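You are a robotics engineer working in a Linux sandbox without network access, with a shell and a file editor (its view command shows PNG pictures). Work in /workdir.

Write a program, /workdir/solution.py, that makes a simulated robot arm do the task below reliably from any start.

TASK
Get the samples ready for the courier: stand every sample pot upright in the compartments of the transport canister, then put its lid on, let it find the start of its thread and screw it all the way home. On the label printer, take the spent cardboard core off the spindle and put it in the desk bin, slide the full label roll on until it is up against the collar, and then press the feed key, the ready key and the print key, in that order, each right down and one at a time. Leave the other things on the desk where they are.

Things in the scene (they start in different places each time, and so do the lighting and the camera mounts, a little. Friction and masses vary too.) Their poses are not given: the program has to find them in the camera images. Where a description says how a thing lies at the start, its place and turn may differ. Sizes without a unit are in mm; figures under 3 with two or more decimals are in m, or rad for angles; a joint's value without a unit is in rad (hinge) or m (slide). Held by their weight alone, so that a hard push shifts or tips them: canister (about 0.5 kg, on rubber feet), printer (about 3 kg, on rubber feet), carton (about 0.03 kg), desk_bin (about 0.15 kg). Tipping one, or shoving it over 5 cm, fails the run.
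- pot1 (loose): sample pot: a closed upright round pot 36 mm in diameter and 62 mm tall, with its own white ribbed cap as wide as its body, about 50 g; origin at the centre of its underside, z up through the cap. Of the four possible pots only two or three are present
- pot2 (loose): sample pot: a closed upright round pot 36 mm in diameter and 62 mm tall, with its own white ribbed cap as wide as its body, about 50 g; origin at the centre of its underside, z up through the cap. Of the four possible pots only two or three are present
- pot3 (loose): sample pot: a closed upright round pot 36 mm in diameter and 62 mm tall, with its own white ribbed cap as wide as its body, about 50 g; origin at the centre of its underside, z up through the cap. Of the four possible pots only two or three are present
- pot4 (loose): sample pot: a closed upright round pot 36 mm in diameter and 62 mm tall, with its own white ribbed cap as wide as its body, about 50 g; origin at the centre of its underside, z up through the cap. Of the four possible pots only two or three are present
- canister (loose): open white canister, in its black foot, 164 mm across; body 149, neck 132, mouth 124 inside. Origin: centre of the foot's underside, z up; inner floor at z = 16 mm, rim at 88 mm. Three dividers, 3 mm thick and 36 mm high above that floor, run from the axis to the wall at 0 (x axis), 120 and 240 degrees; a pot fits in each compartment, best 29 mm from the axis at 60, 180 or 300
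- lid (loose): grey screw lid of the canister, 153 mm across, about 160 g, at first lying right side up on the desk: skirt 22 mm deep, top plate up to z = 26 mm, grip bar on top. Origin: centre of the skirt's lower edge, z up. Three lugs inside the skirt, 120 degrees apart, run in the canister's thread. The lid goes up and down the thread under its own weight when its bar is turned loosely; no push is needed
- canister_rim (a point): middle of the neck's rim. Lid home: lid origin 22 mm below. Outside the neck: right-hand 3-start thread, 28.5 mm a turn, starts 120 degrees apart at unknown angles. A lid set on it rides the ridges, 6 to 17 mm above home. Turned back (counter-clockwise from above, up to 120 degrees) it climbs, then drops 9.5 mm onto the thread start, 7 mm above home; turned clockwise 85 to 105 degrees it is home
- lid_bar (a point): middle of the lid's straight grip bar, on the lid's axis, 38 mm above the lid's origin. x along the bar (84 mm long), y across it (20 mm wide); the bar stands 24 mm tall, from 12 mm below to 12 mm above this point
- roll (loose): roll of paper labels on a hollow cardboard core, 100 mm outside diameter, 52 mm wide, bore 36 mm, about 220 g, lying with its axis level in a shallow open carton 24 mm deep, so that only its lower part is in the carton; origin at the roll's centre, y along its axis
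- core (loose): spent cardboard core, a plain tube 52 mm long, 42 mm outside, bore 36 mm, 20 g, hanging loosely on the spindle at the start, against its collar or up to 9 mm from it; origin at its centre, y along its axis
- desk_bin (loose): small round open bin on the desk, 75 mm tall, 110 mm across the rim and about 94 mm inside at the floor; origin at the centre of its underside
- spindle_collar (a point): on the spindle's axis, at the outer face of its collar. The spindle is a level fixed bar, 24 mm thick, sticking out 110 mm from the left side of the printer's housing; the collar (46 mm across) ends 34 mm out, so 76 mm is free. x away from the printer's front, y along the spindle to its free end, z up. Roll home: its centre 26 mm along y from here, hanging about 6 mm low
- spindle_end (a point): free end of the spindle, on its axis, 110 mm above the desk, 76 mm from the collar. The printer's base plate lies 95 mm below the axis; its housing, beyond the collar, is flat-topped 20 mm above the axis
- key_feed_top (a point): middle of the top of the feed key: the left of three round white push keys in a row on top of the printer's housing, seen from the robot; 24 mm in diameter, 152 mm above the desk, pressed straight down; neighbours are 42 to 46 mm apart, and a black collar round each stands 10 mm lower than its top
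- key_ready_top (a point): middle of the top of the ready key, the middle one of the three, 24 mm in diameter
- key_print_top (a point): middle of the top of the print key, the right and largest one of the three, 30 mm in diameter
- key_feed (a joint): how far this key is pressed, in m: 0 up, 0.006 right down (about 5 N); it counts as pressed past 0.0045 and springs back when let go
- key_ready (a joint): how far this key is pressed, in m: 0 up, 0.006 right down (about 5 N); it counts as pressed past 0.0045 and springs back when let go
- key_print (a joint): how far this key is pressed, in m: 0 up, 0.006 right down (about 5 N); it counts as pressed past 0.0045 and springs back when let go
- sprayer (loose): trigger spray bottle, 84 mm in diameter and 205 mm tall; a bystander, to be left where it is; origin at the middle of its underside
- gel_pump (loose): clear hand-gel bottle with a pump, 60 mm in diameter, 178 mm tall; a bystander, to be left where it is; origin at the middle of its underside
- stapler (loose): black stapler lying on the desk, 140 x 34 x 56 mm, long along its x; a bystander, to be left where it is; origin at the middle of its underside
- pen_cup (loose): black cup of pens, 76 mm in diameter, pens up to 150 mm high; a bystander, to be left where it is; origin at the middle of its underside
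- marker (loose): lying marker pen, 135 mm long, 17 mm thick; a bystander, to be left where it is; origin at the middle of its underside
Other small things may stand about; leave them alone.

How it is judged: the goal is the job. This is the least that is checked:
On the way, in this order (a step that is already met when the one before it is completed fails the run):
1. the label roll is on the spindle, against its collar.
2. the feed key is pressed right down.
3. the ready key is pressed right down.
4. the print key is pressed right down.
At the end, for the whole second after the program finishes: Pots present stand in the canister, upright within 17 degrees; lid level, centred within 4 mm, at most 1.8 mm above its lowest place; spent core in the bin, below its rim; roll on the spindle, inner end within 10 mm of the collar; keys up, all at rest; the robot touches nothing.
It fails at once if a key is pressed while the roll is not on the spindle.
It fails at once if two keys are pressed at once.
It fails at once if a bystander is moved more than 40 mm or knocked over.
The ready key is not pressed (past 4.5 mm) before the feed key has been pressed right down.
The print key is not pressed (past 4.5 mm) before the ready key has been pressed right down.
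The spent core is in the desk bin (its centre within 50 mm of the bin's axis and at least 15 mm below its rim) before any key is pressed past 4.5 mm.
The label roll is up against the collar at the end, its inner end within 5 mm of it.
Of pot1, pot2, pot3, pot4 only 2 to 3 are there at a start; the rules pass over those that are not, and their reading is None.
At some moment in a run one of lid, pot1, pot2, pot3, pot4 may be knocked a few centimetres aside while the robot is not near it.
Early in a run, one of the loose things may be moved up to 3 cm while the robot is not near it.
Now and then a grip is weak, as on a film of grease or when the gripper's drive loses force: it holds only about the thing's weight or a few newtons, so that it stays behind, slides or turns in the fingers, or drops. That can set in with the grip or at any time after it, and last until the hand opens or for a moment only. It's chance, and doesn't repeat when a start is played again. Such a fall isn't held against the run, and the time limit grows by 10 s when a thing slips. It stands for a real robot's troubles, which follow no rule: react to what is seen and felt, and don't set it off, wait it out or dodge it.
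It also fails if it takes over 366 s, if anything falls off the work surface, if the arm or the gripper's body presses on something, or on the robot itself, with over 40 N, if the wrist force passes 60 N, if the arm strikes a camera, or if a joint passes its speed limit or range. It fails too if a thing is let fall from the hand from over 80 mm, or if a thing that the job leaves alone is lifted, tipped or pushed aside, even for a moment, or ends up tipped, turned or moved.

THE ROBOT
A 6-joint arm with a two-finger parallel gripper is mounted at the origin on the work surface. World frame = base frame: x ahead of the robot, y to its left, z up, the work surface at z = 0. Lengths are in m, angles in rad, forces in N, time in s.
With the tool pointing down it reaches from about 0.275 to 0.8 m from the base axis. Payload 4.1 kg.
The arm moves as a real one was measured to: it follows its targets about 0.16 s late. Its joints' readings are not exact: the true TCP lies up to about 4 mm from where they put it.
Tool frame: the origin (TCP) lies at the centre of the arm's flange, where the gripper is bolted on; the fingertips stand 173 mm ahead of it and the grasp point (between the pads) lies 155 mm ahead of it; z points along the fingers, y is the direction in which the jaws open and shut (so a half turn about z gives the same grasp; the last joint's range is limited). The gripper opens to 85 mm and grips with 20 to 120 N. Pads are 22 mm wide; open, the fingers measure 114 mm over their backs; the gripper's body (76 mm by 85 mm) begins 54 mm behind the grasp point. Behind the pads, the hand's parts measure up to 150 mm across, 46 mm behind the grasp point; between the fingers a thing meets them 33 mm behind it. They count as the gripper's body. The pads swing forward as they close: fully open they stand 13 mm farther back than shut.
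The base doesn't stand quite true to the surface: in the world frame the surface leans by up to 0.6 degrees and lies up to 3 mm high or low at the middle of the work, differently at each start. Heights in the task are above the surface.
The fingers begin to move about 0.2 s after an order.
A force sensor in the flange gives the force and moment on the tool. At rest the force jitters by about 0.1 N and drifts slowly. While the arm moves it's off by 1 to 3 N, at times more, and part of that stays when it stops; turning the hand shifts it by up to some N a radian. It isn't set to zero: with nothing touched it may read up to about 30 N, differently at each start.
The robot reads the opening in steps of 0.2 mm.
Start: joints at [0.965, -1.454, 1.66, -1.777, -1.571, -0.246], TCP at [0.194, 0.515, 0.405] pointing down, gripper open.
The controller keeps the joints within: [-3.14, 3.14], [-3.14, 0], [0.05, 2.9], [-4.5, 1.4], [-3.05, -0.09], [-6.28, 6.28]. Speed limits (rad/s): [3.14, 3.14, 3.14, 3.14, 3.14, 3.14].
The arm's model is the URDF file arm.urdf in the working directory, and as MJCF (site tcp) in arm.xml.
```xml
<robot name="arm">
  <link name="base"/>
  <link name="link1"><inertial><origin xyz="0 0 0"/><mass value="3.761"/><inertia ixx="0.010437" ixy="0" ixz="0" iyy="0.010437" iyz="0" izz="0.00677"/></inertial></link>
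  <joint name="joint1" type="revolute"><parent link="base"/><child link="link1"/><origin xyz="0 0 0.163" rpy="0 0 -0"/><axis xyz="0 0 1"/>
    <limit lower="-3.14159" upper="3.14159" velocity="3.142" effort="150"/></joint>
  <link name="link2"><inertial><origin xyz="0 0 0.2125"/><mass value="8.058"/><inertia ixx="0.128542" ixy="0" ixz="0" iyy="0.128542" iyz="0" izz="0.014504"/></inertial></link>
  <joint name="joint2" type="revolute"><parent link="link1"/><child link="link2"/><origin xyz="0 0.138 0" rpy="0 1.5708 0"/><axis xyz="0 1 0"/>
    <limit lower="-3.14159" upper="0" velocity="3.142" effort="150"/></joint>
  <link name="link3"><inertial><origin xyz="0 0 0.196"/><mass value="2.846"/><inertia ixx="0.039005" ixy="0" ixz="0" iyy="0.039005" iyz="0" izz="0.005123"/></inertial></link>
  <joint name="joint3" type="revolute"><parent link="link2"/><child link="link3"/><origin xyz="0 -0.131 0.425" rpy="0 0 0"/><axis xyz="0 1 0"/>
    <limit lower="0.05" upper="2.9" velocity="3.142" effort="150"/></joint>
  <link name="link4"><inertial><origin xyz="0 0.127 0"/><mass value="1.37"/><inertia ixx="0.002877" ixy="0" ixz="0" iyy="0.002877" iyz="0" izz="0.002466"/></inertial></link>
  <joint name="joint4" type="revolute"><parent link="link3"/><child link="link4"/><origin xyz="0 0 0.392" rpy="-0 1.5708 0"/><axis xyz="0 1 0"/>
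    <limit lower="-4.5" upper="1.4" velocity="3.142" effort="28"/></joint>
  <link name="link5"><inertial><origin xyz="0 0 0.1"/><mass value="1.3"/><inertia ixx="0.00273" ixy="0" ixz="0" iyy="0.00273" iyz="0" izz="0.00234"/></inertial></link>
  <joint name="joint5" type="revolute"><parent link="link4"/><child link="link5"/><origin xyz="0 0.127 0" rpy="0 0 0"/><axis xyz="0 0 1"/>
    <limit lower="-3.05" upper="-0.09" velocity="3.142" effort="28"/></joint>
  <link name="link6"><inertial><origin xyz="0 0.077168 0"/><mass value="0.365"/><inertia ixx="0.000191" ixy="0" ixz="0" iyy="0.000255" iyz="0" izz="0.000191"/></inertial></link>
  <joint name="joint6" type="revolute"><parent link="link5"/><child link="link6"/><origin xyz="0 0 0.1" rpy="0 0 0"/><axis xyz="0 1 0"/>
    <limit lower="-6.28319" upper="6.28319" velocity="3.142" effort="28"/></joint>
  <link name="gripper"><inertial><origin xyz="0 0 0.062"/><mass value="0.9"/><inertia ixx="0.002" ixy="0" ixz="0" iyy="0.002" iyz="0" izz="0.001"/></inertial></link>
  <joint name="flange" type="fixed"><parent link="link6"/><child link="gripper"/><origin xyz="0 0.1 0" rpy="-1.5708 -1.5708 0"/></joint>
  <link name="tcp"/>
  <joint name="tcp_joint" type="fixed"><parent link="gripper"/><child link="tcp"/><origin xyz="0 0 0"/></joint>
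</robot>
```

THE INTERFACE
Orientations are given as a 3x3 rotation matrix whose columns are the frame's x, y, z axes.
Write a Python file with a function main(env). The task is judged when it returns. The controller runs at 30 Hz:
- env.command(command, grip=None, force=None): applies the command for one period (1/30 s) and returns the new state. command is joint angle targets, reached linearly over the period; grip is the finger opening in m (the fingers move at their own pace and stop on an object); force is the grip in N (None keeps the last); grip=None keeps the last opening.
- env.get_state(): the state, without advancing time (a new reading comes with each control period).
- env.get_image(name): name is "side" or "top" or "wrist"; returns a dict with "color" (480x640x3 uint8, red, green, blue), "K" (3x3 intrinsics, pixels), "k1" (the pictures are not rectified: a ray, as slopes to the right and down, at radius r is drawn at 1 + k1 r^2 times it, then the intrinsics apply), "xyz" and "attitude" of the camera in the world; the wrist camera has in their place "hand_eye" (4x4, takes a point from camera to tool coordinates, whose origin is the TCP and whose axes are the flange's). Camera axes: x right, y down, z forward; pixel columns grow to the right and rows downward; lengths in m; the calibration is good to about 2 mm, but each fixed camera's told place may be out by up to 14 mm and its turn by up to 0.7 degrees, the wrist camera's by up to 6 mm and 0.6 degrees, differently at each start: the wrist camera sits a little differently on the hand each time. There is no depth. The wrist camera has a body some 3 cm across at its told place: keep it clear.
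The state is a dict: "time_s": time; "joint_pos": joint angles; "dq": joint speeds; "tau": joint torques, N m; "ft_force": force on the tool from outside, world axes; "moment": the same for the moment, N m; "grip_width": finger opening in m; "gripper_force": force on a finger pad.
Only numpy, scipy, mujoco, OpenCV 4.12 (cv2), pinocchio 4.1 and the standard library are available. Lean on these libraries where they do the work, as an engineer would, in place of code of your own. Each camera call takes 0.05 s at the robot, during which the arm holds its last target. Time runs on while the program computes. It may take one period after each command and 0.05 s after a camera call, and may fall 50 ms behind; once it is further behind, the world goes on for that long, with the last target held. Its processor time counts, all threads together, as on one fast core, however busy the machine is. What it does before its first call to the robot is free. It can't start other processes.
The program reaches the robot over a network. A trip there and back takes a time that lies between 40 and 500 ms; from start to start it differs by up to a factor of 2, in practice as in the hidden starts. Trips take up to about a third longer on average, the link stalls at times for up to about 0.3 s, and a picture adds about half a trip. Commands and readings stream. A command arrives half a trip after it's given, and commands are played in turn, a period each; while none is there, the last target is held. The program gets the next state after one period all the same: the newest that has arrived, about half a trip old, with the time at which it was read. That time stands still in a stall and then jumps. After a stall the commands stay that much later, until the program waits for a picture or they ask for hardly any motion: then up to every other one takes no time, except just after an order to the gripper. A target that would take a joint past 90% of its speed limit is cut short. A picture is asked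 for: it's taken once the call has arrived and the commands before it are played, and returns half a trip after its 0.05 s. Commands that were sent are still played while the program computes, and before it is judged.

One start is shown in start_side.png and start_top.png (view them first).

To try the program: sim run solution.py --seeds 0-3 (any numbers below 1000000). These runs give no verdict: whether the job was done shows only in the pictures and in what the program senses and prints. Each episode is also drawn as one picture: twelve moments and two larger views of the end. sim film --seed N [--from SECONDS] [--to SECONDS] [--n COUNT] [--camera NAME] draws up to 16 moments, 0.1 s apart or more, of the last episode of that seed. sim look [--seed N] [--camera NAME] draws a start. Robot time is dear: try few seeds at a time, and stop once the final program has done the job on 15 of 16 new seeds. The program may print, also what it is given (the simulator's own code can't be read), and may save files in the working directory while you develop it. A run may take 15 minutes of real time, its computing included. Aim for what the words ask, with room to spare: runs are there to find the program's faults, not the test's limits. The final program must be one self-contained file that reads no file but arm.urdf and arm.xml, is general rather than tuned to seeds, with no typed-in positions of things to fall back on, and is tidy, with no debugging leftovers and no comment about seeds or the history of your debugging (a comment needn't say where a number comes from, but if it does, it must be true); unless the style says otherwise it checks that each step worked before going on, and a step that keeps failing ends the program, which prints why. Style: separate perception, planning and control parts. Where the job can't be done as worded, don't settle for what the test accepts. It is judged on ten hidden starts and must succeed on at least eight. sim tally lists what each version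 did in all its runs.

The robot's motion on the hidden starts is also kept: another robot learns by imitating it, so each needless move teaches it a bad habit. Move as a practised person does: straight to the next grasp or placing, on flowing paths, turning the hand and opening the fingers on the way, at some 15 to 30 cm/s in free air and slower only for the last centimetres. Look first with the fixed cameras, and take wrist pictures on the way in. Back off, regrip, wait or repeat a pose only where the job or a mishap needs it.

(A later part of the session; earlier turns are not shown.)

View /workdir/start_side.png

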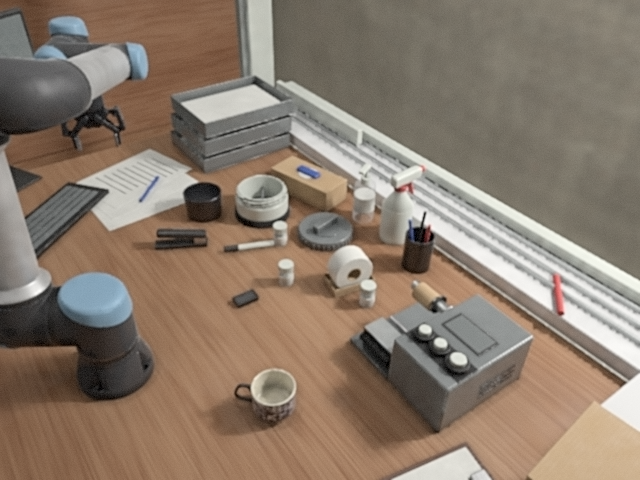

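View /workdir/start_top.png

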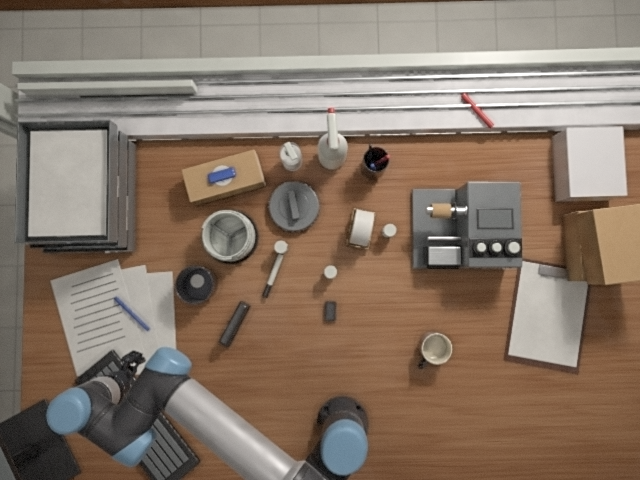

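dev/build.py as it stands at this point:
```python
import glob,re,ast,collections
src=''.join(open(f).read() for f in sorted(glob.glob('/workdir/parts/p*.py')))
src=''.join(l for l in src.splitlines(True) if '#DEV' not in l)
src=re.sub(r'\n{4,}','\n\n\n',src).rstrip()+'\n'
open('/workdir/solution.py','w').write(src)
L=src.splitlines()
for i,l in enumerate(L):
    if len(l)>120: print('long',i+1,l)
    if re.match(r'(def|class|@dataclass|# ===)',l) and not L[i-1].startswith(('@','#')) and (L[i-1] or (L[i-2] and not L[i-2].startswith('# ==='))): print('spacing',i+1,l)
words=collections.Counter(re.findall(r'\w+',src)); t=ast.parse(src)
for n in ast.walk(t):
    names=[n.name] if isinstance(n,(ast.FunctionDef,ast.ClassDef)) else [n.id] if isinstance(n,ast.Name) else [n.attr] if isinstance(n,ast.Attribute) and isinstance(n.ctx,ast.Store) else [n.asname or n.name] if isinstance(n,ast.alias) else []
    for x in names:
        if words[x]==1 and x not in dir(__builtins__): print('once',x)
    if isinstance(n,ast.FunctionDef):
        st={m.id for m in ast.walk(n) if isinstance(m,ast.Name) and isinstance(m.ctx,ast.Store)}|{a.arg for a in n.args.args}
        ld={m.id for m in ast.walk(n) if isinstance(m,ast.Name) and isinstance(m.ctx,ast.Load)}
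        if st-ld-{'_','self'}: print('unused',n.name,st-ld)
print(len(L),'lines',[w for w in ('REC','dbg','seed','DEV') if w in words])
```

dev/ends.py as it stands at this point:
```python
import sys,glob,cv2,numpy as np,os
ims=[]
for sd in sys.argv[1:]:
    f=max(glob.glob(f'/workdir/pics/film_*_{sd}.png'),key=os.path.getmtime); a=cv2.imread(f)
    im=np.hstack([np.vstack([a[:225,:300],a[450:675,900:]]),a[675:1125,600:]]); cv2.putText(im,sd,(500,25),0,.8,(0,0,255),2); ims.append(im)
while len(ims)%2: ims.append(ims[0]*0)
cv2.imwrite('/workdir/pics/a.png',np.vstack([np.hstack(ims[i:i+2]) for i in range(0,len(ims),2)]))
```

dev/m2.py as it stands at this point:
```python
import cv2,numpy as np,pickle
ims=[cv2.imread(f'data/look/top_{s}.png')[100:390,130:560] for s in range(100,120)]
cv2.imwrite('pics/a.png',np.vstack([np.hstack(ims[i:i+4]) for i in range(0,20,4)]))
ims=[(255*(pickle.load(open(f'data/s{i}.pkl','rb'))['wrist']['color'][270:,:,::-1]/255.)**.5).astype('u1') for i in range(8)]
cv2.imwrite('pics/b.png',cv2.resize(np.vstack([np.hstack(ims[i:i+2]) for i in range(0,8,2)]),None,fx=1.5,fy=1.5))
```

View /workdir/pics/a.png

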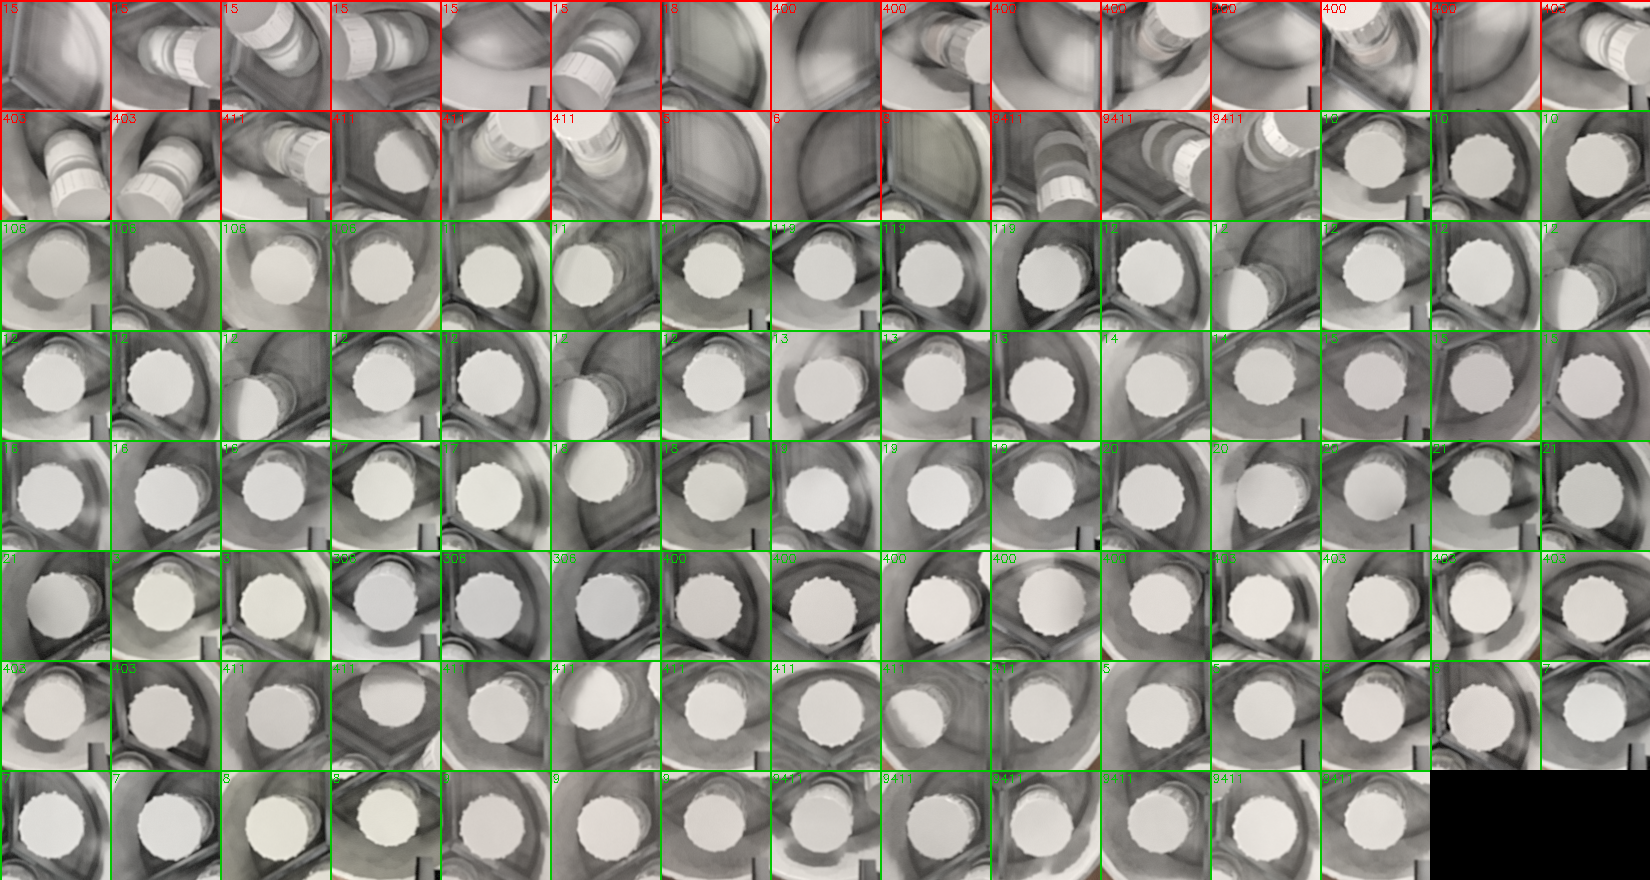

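```bash
cd /workdir; python dev/build.py; sim run solution.py --seeds 500-507 | grep -v "printed\|drawn" | sed 's/peaks.*limit)://'; python dev/ends.py 500 501 502 503 504 505 506 507
```

View /workdir/pics/a.png

```text
once main
2060 lines []
seed 500: ran (88.78 s, 1.48 s of it while the program computed)
   {'wrist_N': 25.33, 'joint_speed': 0.65}
    Done: samples packed, printer reloaded, keys pressed.
seed 501: ran (72.91 s, 1.29 s of it while the program computed)
   {'wrist_N': 18.94, 'joint_speed': 0.62}
    Binning the spent core: the grip gave way.
    Done: samples packed, printer reloaded, keys pressed.
seed 502: ran (82.57 s, 1.7 s of it while the program computed)
   {'wrist_N': 22.01, 'joint_speed': 0.6}
    Packing a pot: the grip gave way.
    Done: samples packed, printer reloaded, keys pressed.
seed 503: ran (82.73 s, 1.36 s of it while the program computed)
   {'wrist_N': 23.68, 'joint_speed': 0.33}
    Done: samples packed, printer reloaded, keys pressed.
seed 504: ran (67.62 s, 1.71 s of it while the program computed)
   {'wrist_N': 26.86, 'joint_speed': 0.63}
    Done: samples packed, printer reloaded, keys pressed.
seed 505: ran (89.28 s, 1.68 s of it while the program computed)
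   {'wrist_N': 23.25, 'joint_speed': 0.65}
    Packing a pot: the grip gave way.
    Done: samples packed, printer reloaded, keys pressed.
seed 506: ran (77.28 s, 1.56 s of it while the program computed)
   {'wrist_N': 23.41, 'joint_speed': 0.62}
    Done: samples packed, printer reloaded, keys pressed.
seed 507: ran (73.07 s, 1.43 s of it while the program computed)
   {'wrist_N': 21.72, 'joint_speed': 0.61}
    Done: samples packed, printer reloaded, keys pressed.
8 run
```

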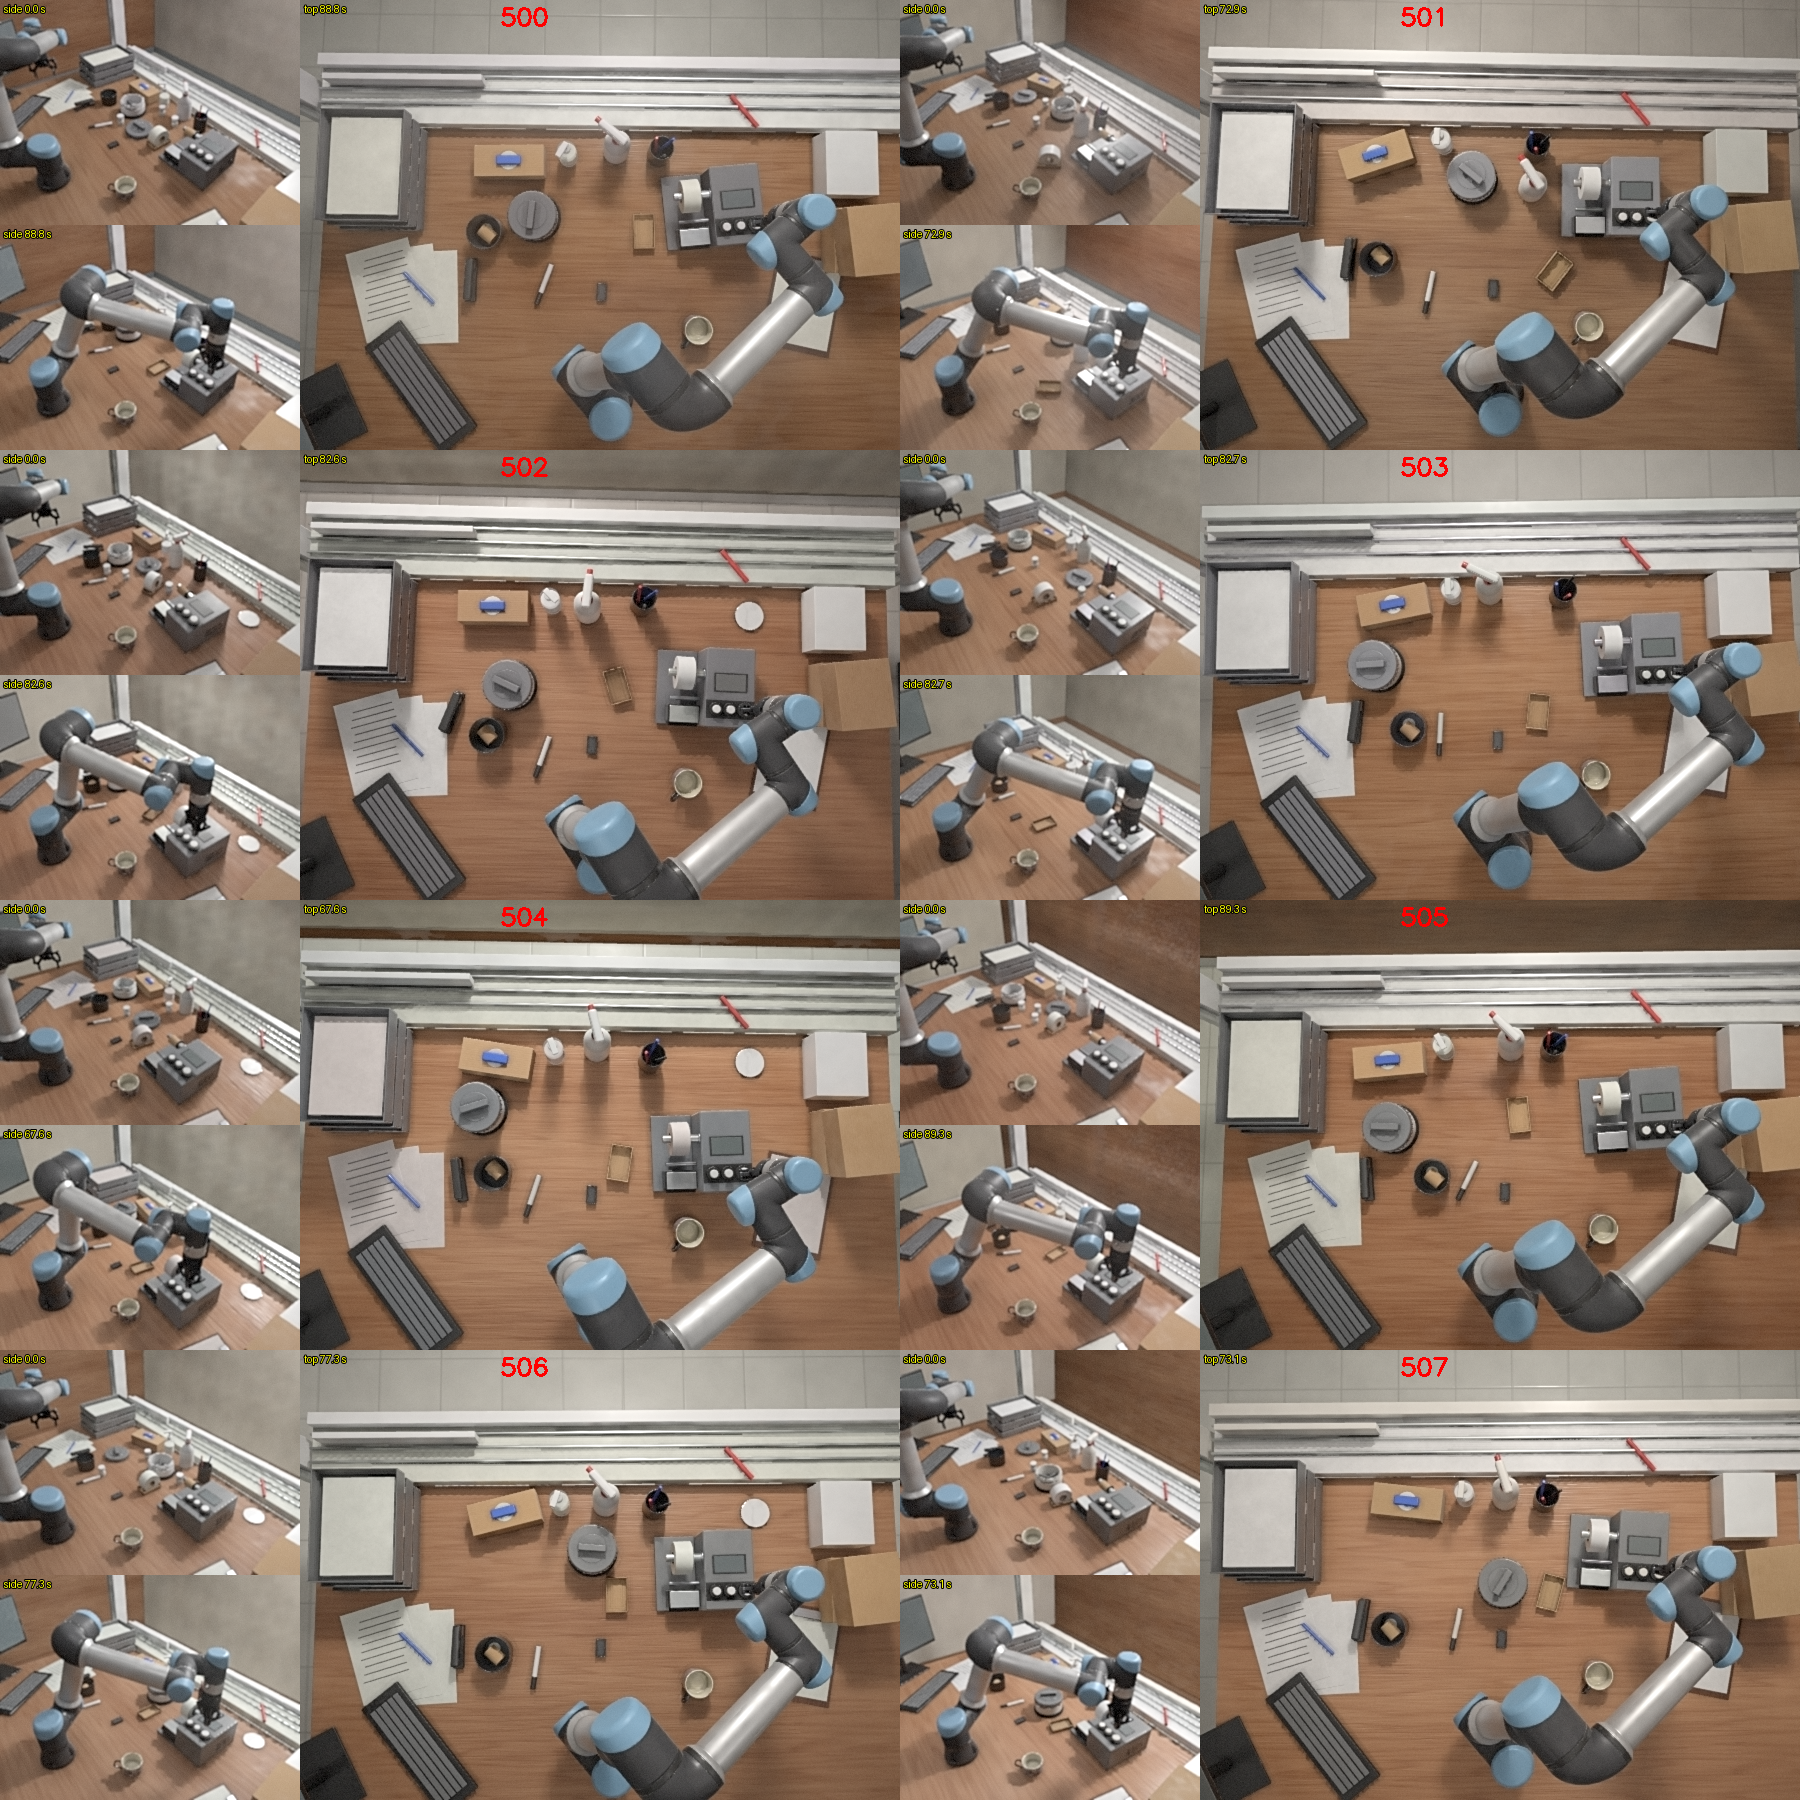

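```bash
cd /workdir; sim run solution.py --seeds 508-515 | grep -v "printed\|drawn" | sed 's/peaks.*limit)://'; python dev/ends.py 508 509 510 511 512 513 514 515; python - <<'E'
import cv2,numpy as np,subprocess
ims=[]
for sd in range(500,516):
    f=subprocess.run(f'sim film --seed {sd} --n 2 --camera top',shell=True,capture_output=True,text=True).stdout.split()[-1]
    im=cv2.imread(f); a,b=[cv2.GaussianBlur(x[100:360,100:500].astype('f4'),(0,0),.7) for x in (im[:,:600],im[:,600:])]; b*=np.median((a+1)/(b+1))
    d=cv2.resize(np.clip(128+3*(b-a),0,255).astype('u1'),None,fx=1.25,fy=1.25); cv2.putText(d,str(sd),(5,20),0,.7,(0,0,255),2); ims.append(d)
cv2.imwrite('pics/b.png',np.vstack([np.hstack(ims[i:i+4]) for i in range(0,16,4)]))
E
sim tally | tail -30
```

View /workdir/pics/a.png

View /workdir/pics/b.png

```text
seed 508: ran (76.76 s, 1.48 s of it while the program computed)
   {'wrist_N': 29.95, 'joint_speed': 0.56}
    Done: samples packed, printer reloaded, keys pressed.
seed 509: ran (79.58 s, 1.76 s of it while the program computed)
   {'wrist_N': 27.81, 'joint_speed': 0.64}
    Done: samples packed, printer reloaded, keys pressed.
seed 510: ran (68.85 s, 1.48 s of it while the program computed)
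   {'wrist_N': 20.61, 'joint_speed': 0.52}
    Done: samples packed, printer reloaded, keys pressed.
seed 511: ran (69.93 s, 1.45 s of it while the program computed)
   {'wrist_N': 31.36, 'joint_speed': 0.58}
    Done: samples packed, printer reloaded, keys pressed.
seed 512: ran (70.23 s, 1.53 s of it while the program computed)
   {'wrist_N': 17.99, 'joint_speed': 0.67}
    Packing a pot: the grip gave way.
    Done: samples packed, printer reloaded, keys pressed.
seed 513: ran (79.38 s, 1.45 s of it while the program computed)
   {'wrist_N': 22.76, 'joint_speed': 0.38}
    Binning the spent core: the grip gave way.
    Done: samples packed, printer reloaded, keys pressed.
seed 514: ran (67.07 s, 1.4 s of it while the program computed)
   {'wrist_N': 21.52, 'joint_speed': 0.62}
    Done: samples packed, printer reloaded, keys pressed.
seed 515: ran (75.94 s, 1.42 s of it while the program computed)
   {'wrist_N': 24.13, 'joint_speed': 0.36}
    Done: samples packed, printer reloaded, keys pressed.
8 run
versions 1-4: 18 runs
version 5, dev/trial.py: 4 runs, on seeds 1-4; peak wrist force 40 N, highest fall 18 mm, largest shift of a thing to be left alone 5 mm
version 6, dev/trial.py: 3 runs, on seeds 5-7; peak wrist force 4 N, highest fall 59 mm, largest shift of a thing to be left alone 112 mm
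version 7, dev/trial.py: 8 runs, on seeds 5-12; peak wrist force 43 N, highest fall 22 mm, largest shift of a thing to be left alone 7 mm
version 8, dev/trial.py: 4 runs, on seeds 13-16; peak wrist force 26 N, highest fall 128 mm, largest shift of a thing to be left alone 27 mm
version 9, dev/trial.py: 8 runs, on seeds 3,17-21,106,119; peak wrist force 32 N, highest fall 22 mm, largest shift of a thing to be left alone 4 mm
version 10, dev/trial.py: 2 runs, on seeds 14,16; peak wrist force 7 N, highest fall 107 mm, largest shift of a thing to be left alone 38 mm
version 11, solution.py: 8 runs, on seeds 300-307; peak wrist force 26 N, highest fall 23 mm, largest shift of a thing to be left alone 10 mm
version 12, dev/trial.py: 4 runs, on seeds 14,19-20,306; peak wrist force 25 N, highest fall 18 mm, largest shift of a thing to be left alone 6 mm
version 13, solution.py: 16 runs, on seeds 400-415; peak wrist force 32 N, highest fall 48 mm, largest shift of a thing to be left alone 7 mm
version 14, dev/trial.py: 1 runs, on seeds 411; peak wrist force 16 N, highest fall 2 mm, largest shift of a thing to be left alone 0 mm
version 15, dev/trial.py: 3 runs, on seeds 400,403,411; peak wrist force 16 N, highest fall 2 mm, largest shift of a thing to be left alone 0 mm
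version 16, solution.py as it stands: 16 runs, on seeds 500-515; peak wrist force 31 N, highest fall 23 mm, largest shift of a thing to be left alone 6 mm
```

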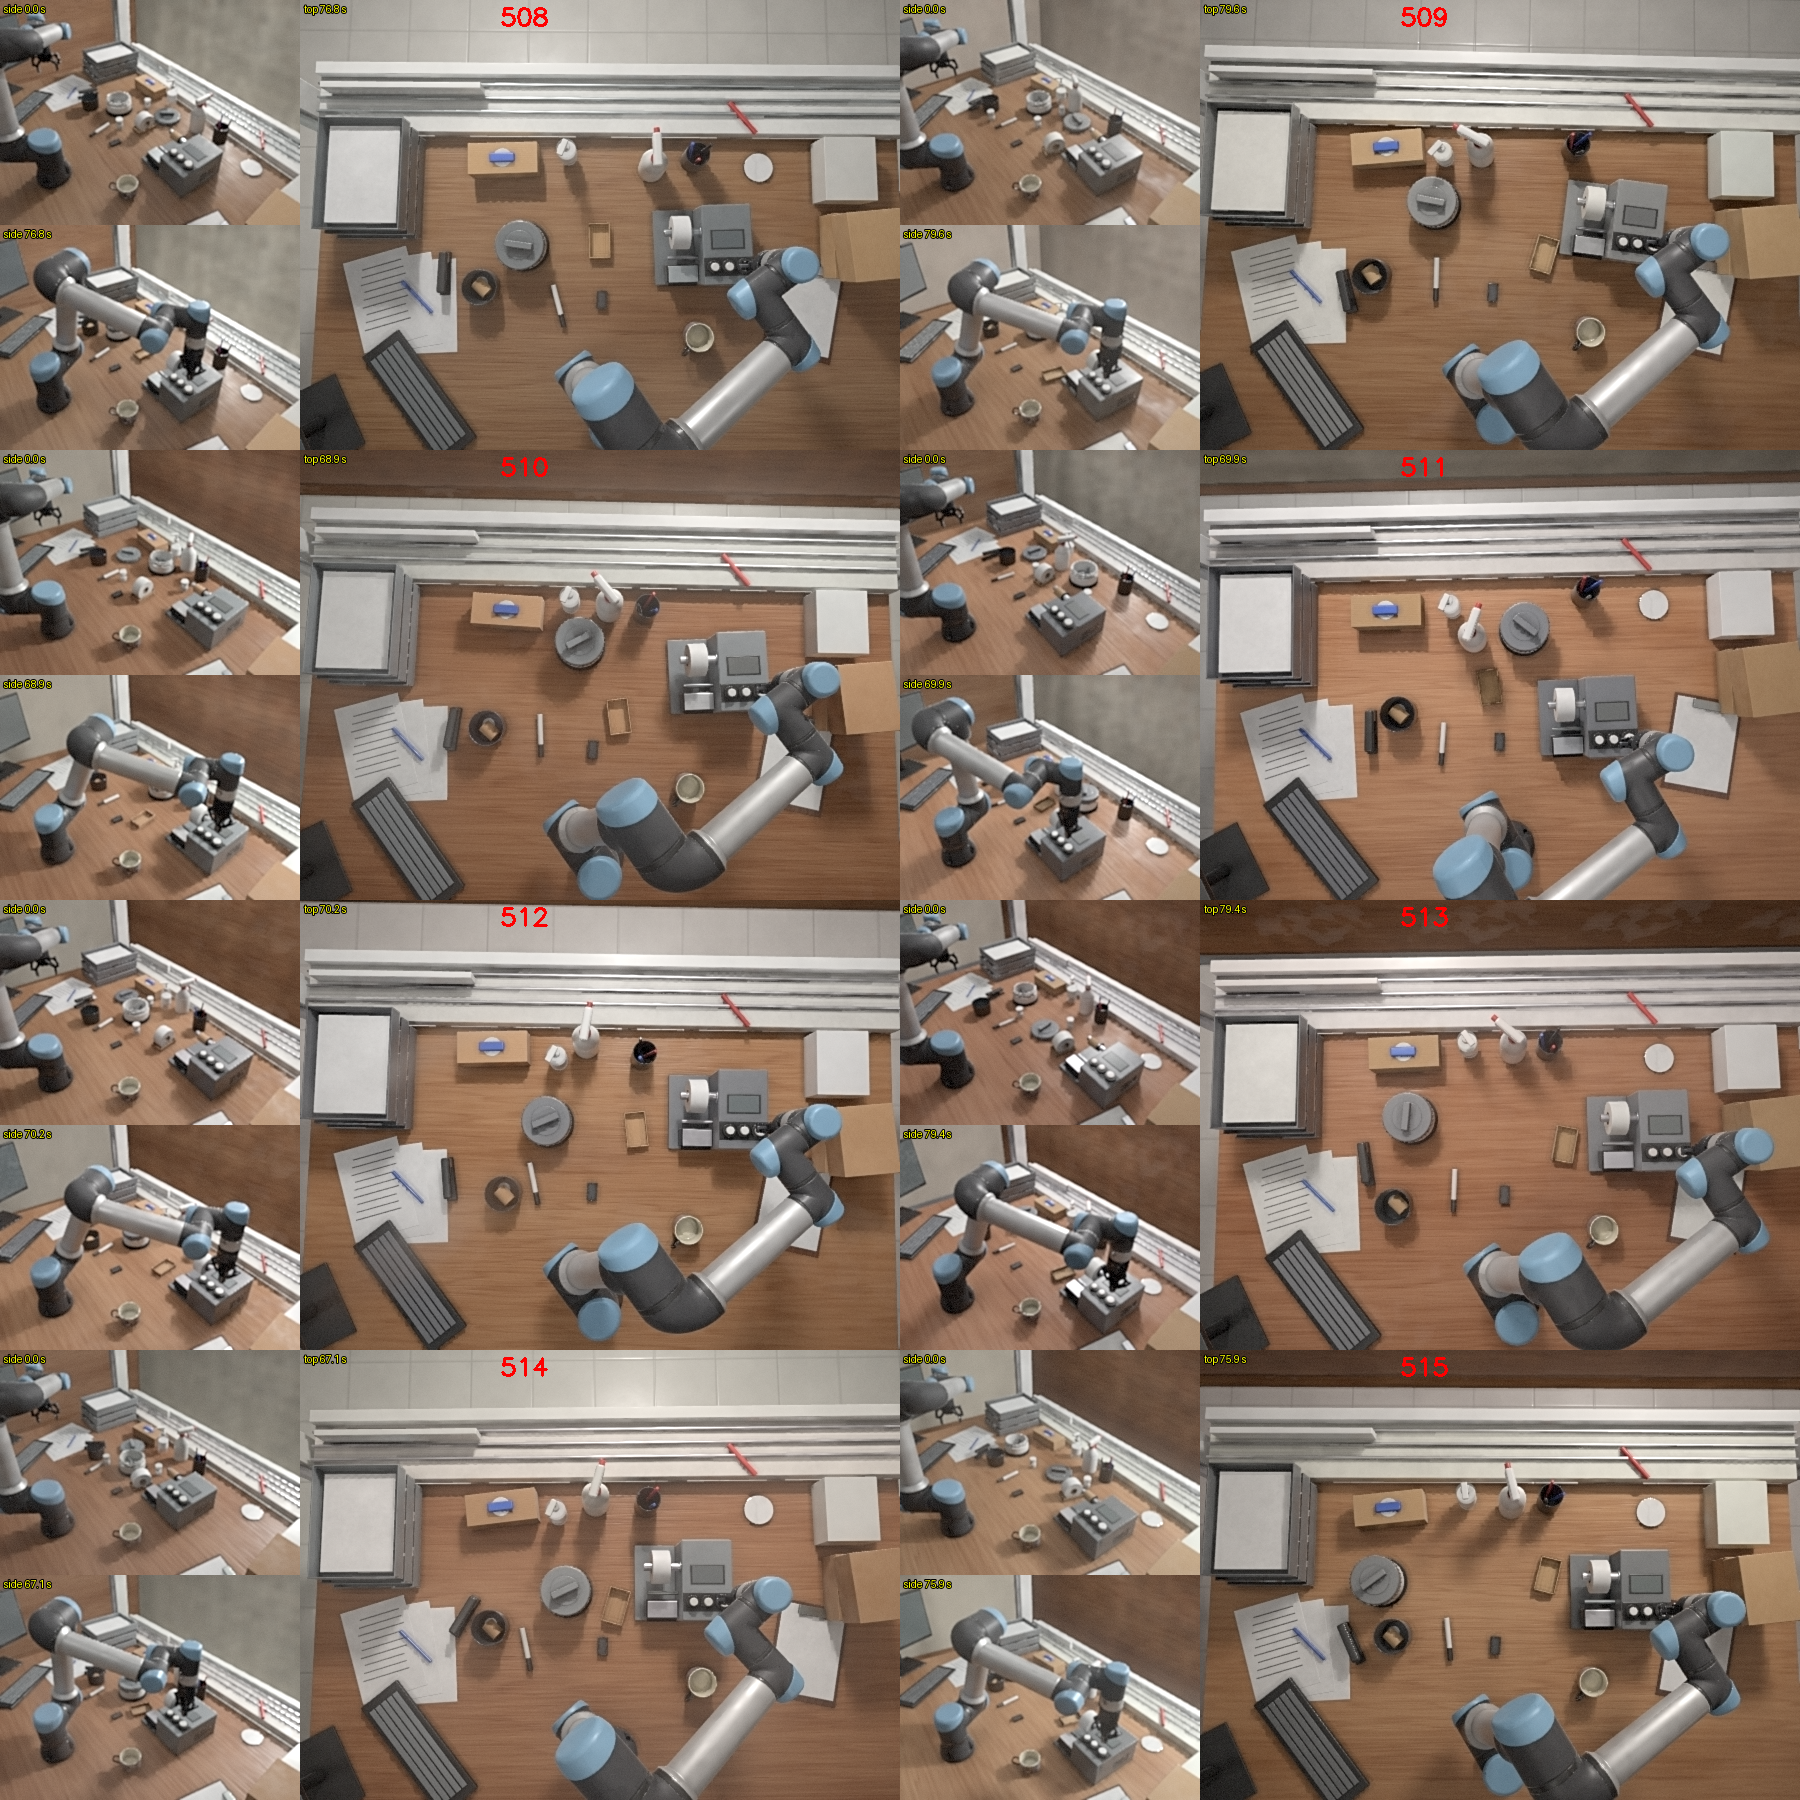

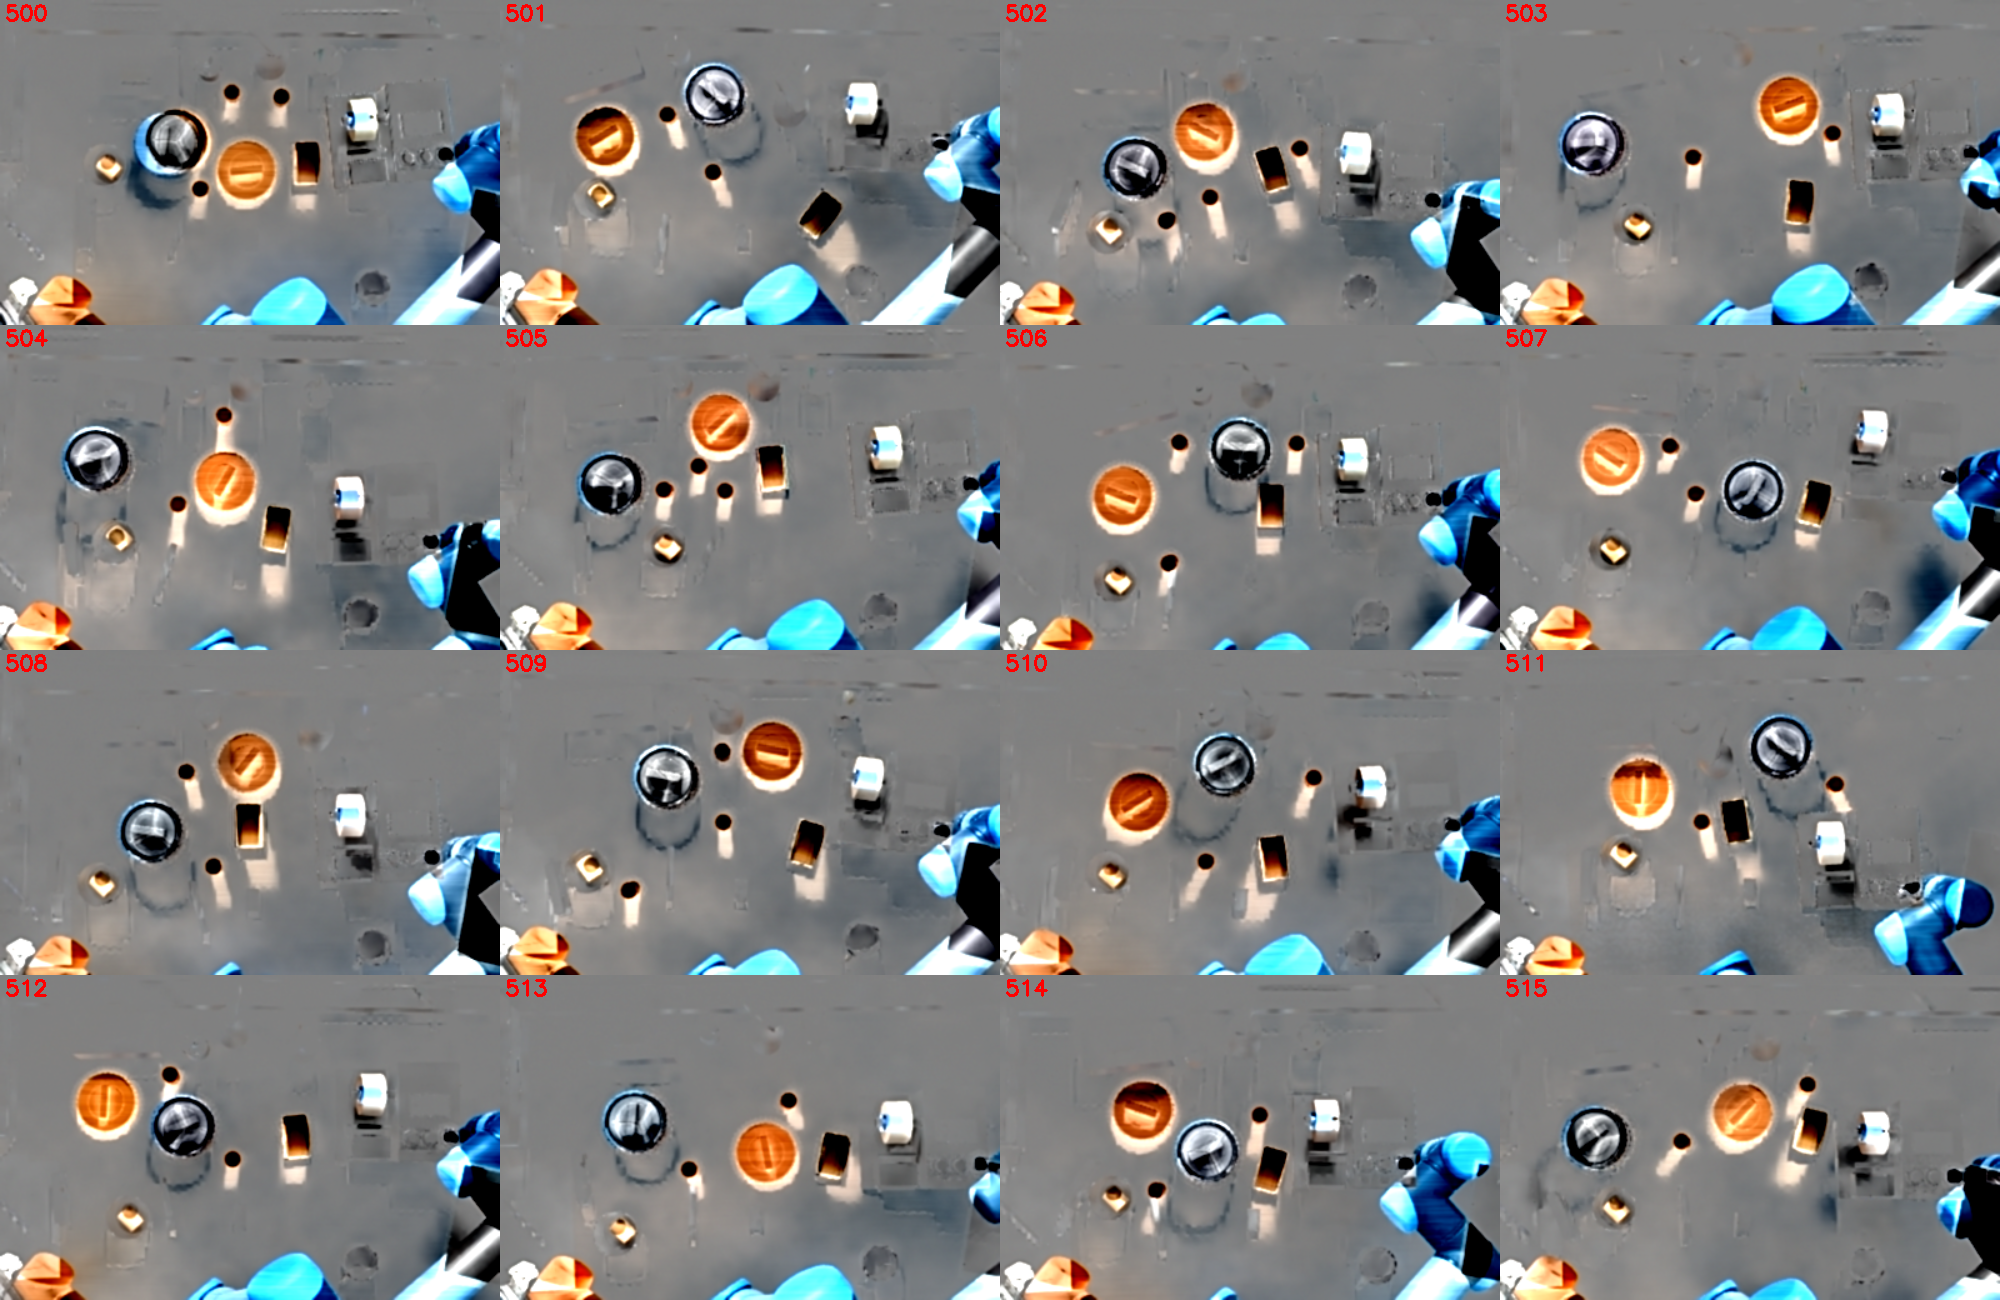

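```bash
cd /workdir; python - <<'E'
import cv2,numpy as np,subprocess
def film(sd,r=''):
    im=cv2.imread(subprocess.run(f'sim film --seed {sd} --n 2 --camera top {r}',shell=True,capture_output=True,text=True).stdout.split()[-1]); return im[:,:600],im[:,600:]
ims=[]
for sd,c,r in ((505,(318,215),'--from 8'),(515,(347,226),'--from 8'),(510,(318,267),'--from 8'),(500,(236,214),'--from 0 --to 7')):
    for x in film(sd,r):
        d=cv2.resize(cv2.getRectSubPix(np.ascontiguousarray(x),(75,75),c),None,fx=6,fy=6,interpolation=cv2.INTER_CUBIC); d[::45]//=2; d[:,::45]//=2; cv2.putText(d,f'{sd} {r}',(5,20),0,.7,(0,255,255),2); ims.append(d)
cv2.imwrite('pics/b.png',np.vstack([np.hstack(ims[:4]),np.hstack(ims[4:])]))
E
grep -n "#" solution.py | grep -v "====" ; grep -n "open(\|print(" solution.py
```

View /workdir/pics/b.png

```text
27:# The hand.
33:# The part of the desk that is searched.
36:# The things.
52:# Extents along the spindle and towards the printer's back, from where the core first hangs.
103:# Perception
1024:# Planning
1155:        widest = self.SIDE_MARGIN + abs(bow) / 10  # the lagging arm cuts curves
1213:# Control
1373:# The job
1505:    CAP_SIDE = 0.012  # how far from its middle a lying pot is gripped
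1506:    FINGER_ROOM = 0.044  # how far from the canister's axis shut fingers still clear its wall
1699:    SLACK = 11 * DEG  # how far the loose fingers turn, either way, before they move the bar
1701:    TIGHT = 3.2  # N on a pad
1916:    HOLD = COLLAR_RADIUS + 0.009 + tip_reach(ROLL_WIDTH)  # above the axis, so the fingertips clear the collar
2009:    HARD_STOP = 8.5  # N, well over the key's spring
1405:            print(f"{description}: {reason}.")
2058:        print(f"Stopped: {failure}.")
2060:        print("Done: samples packed, printer reloaded, keys pressed.")
```

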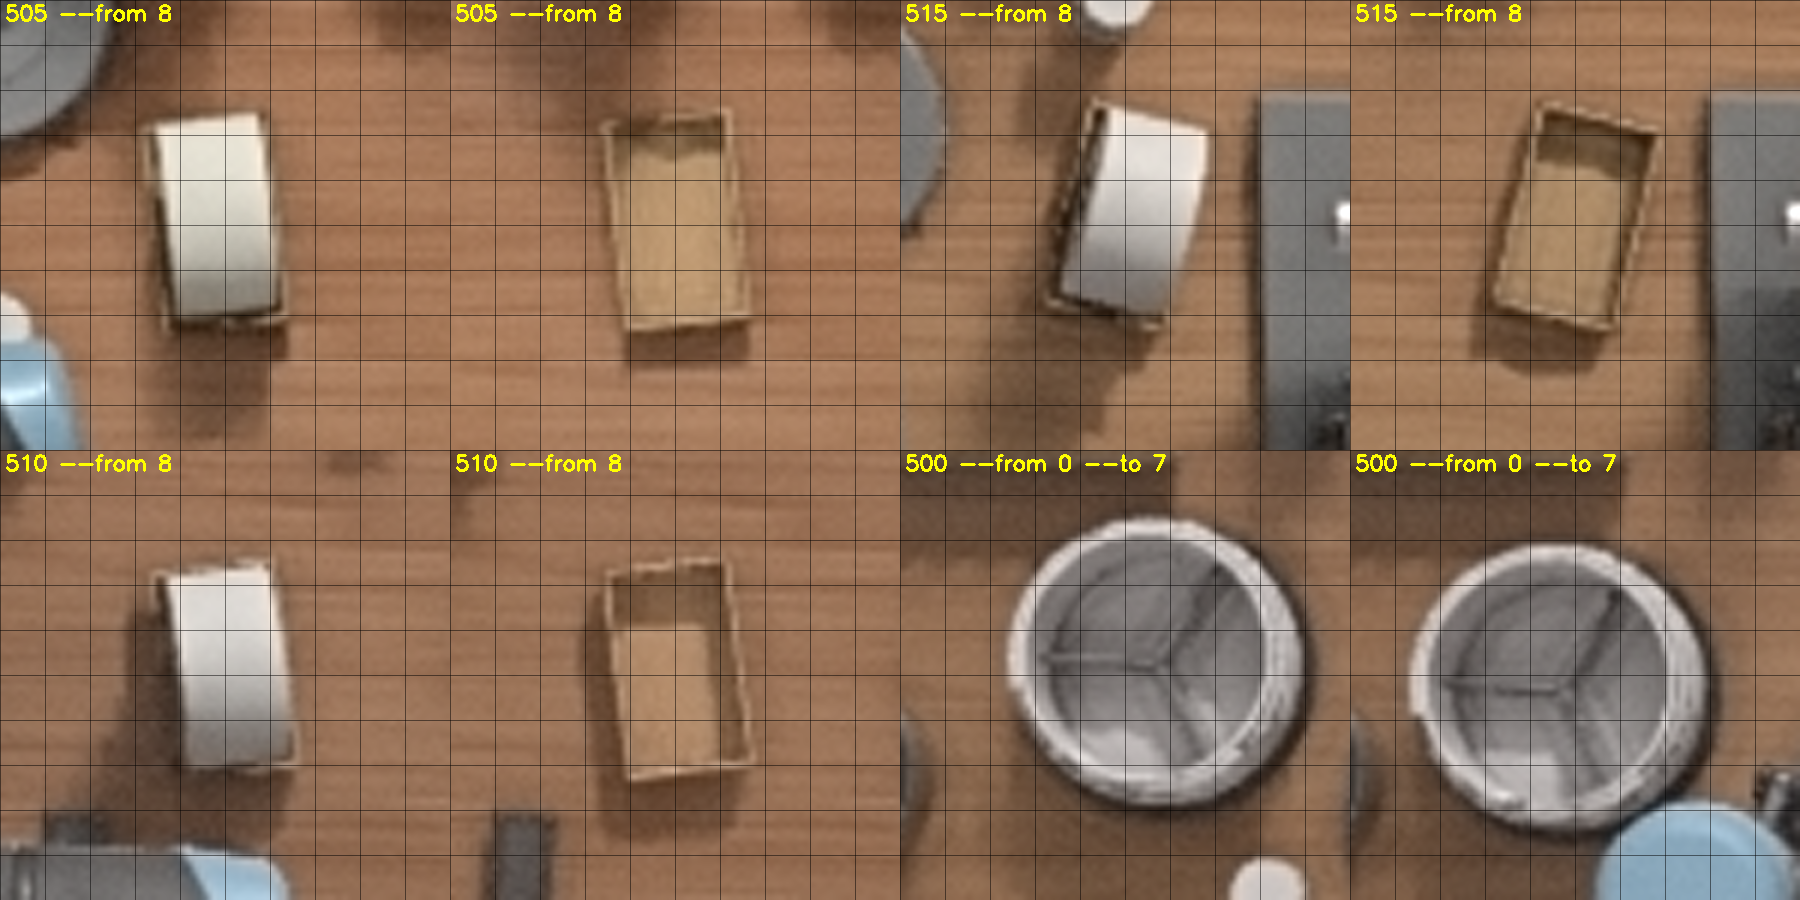

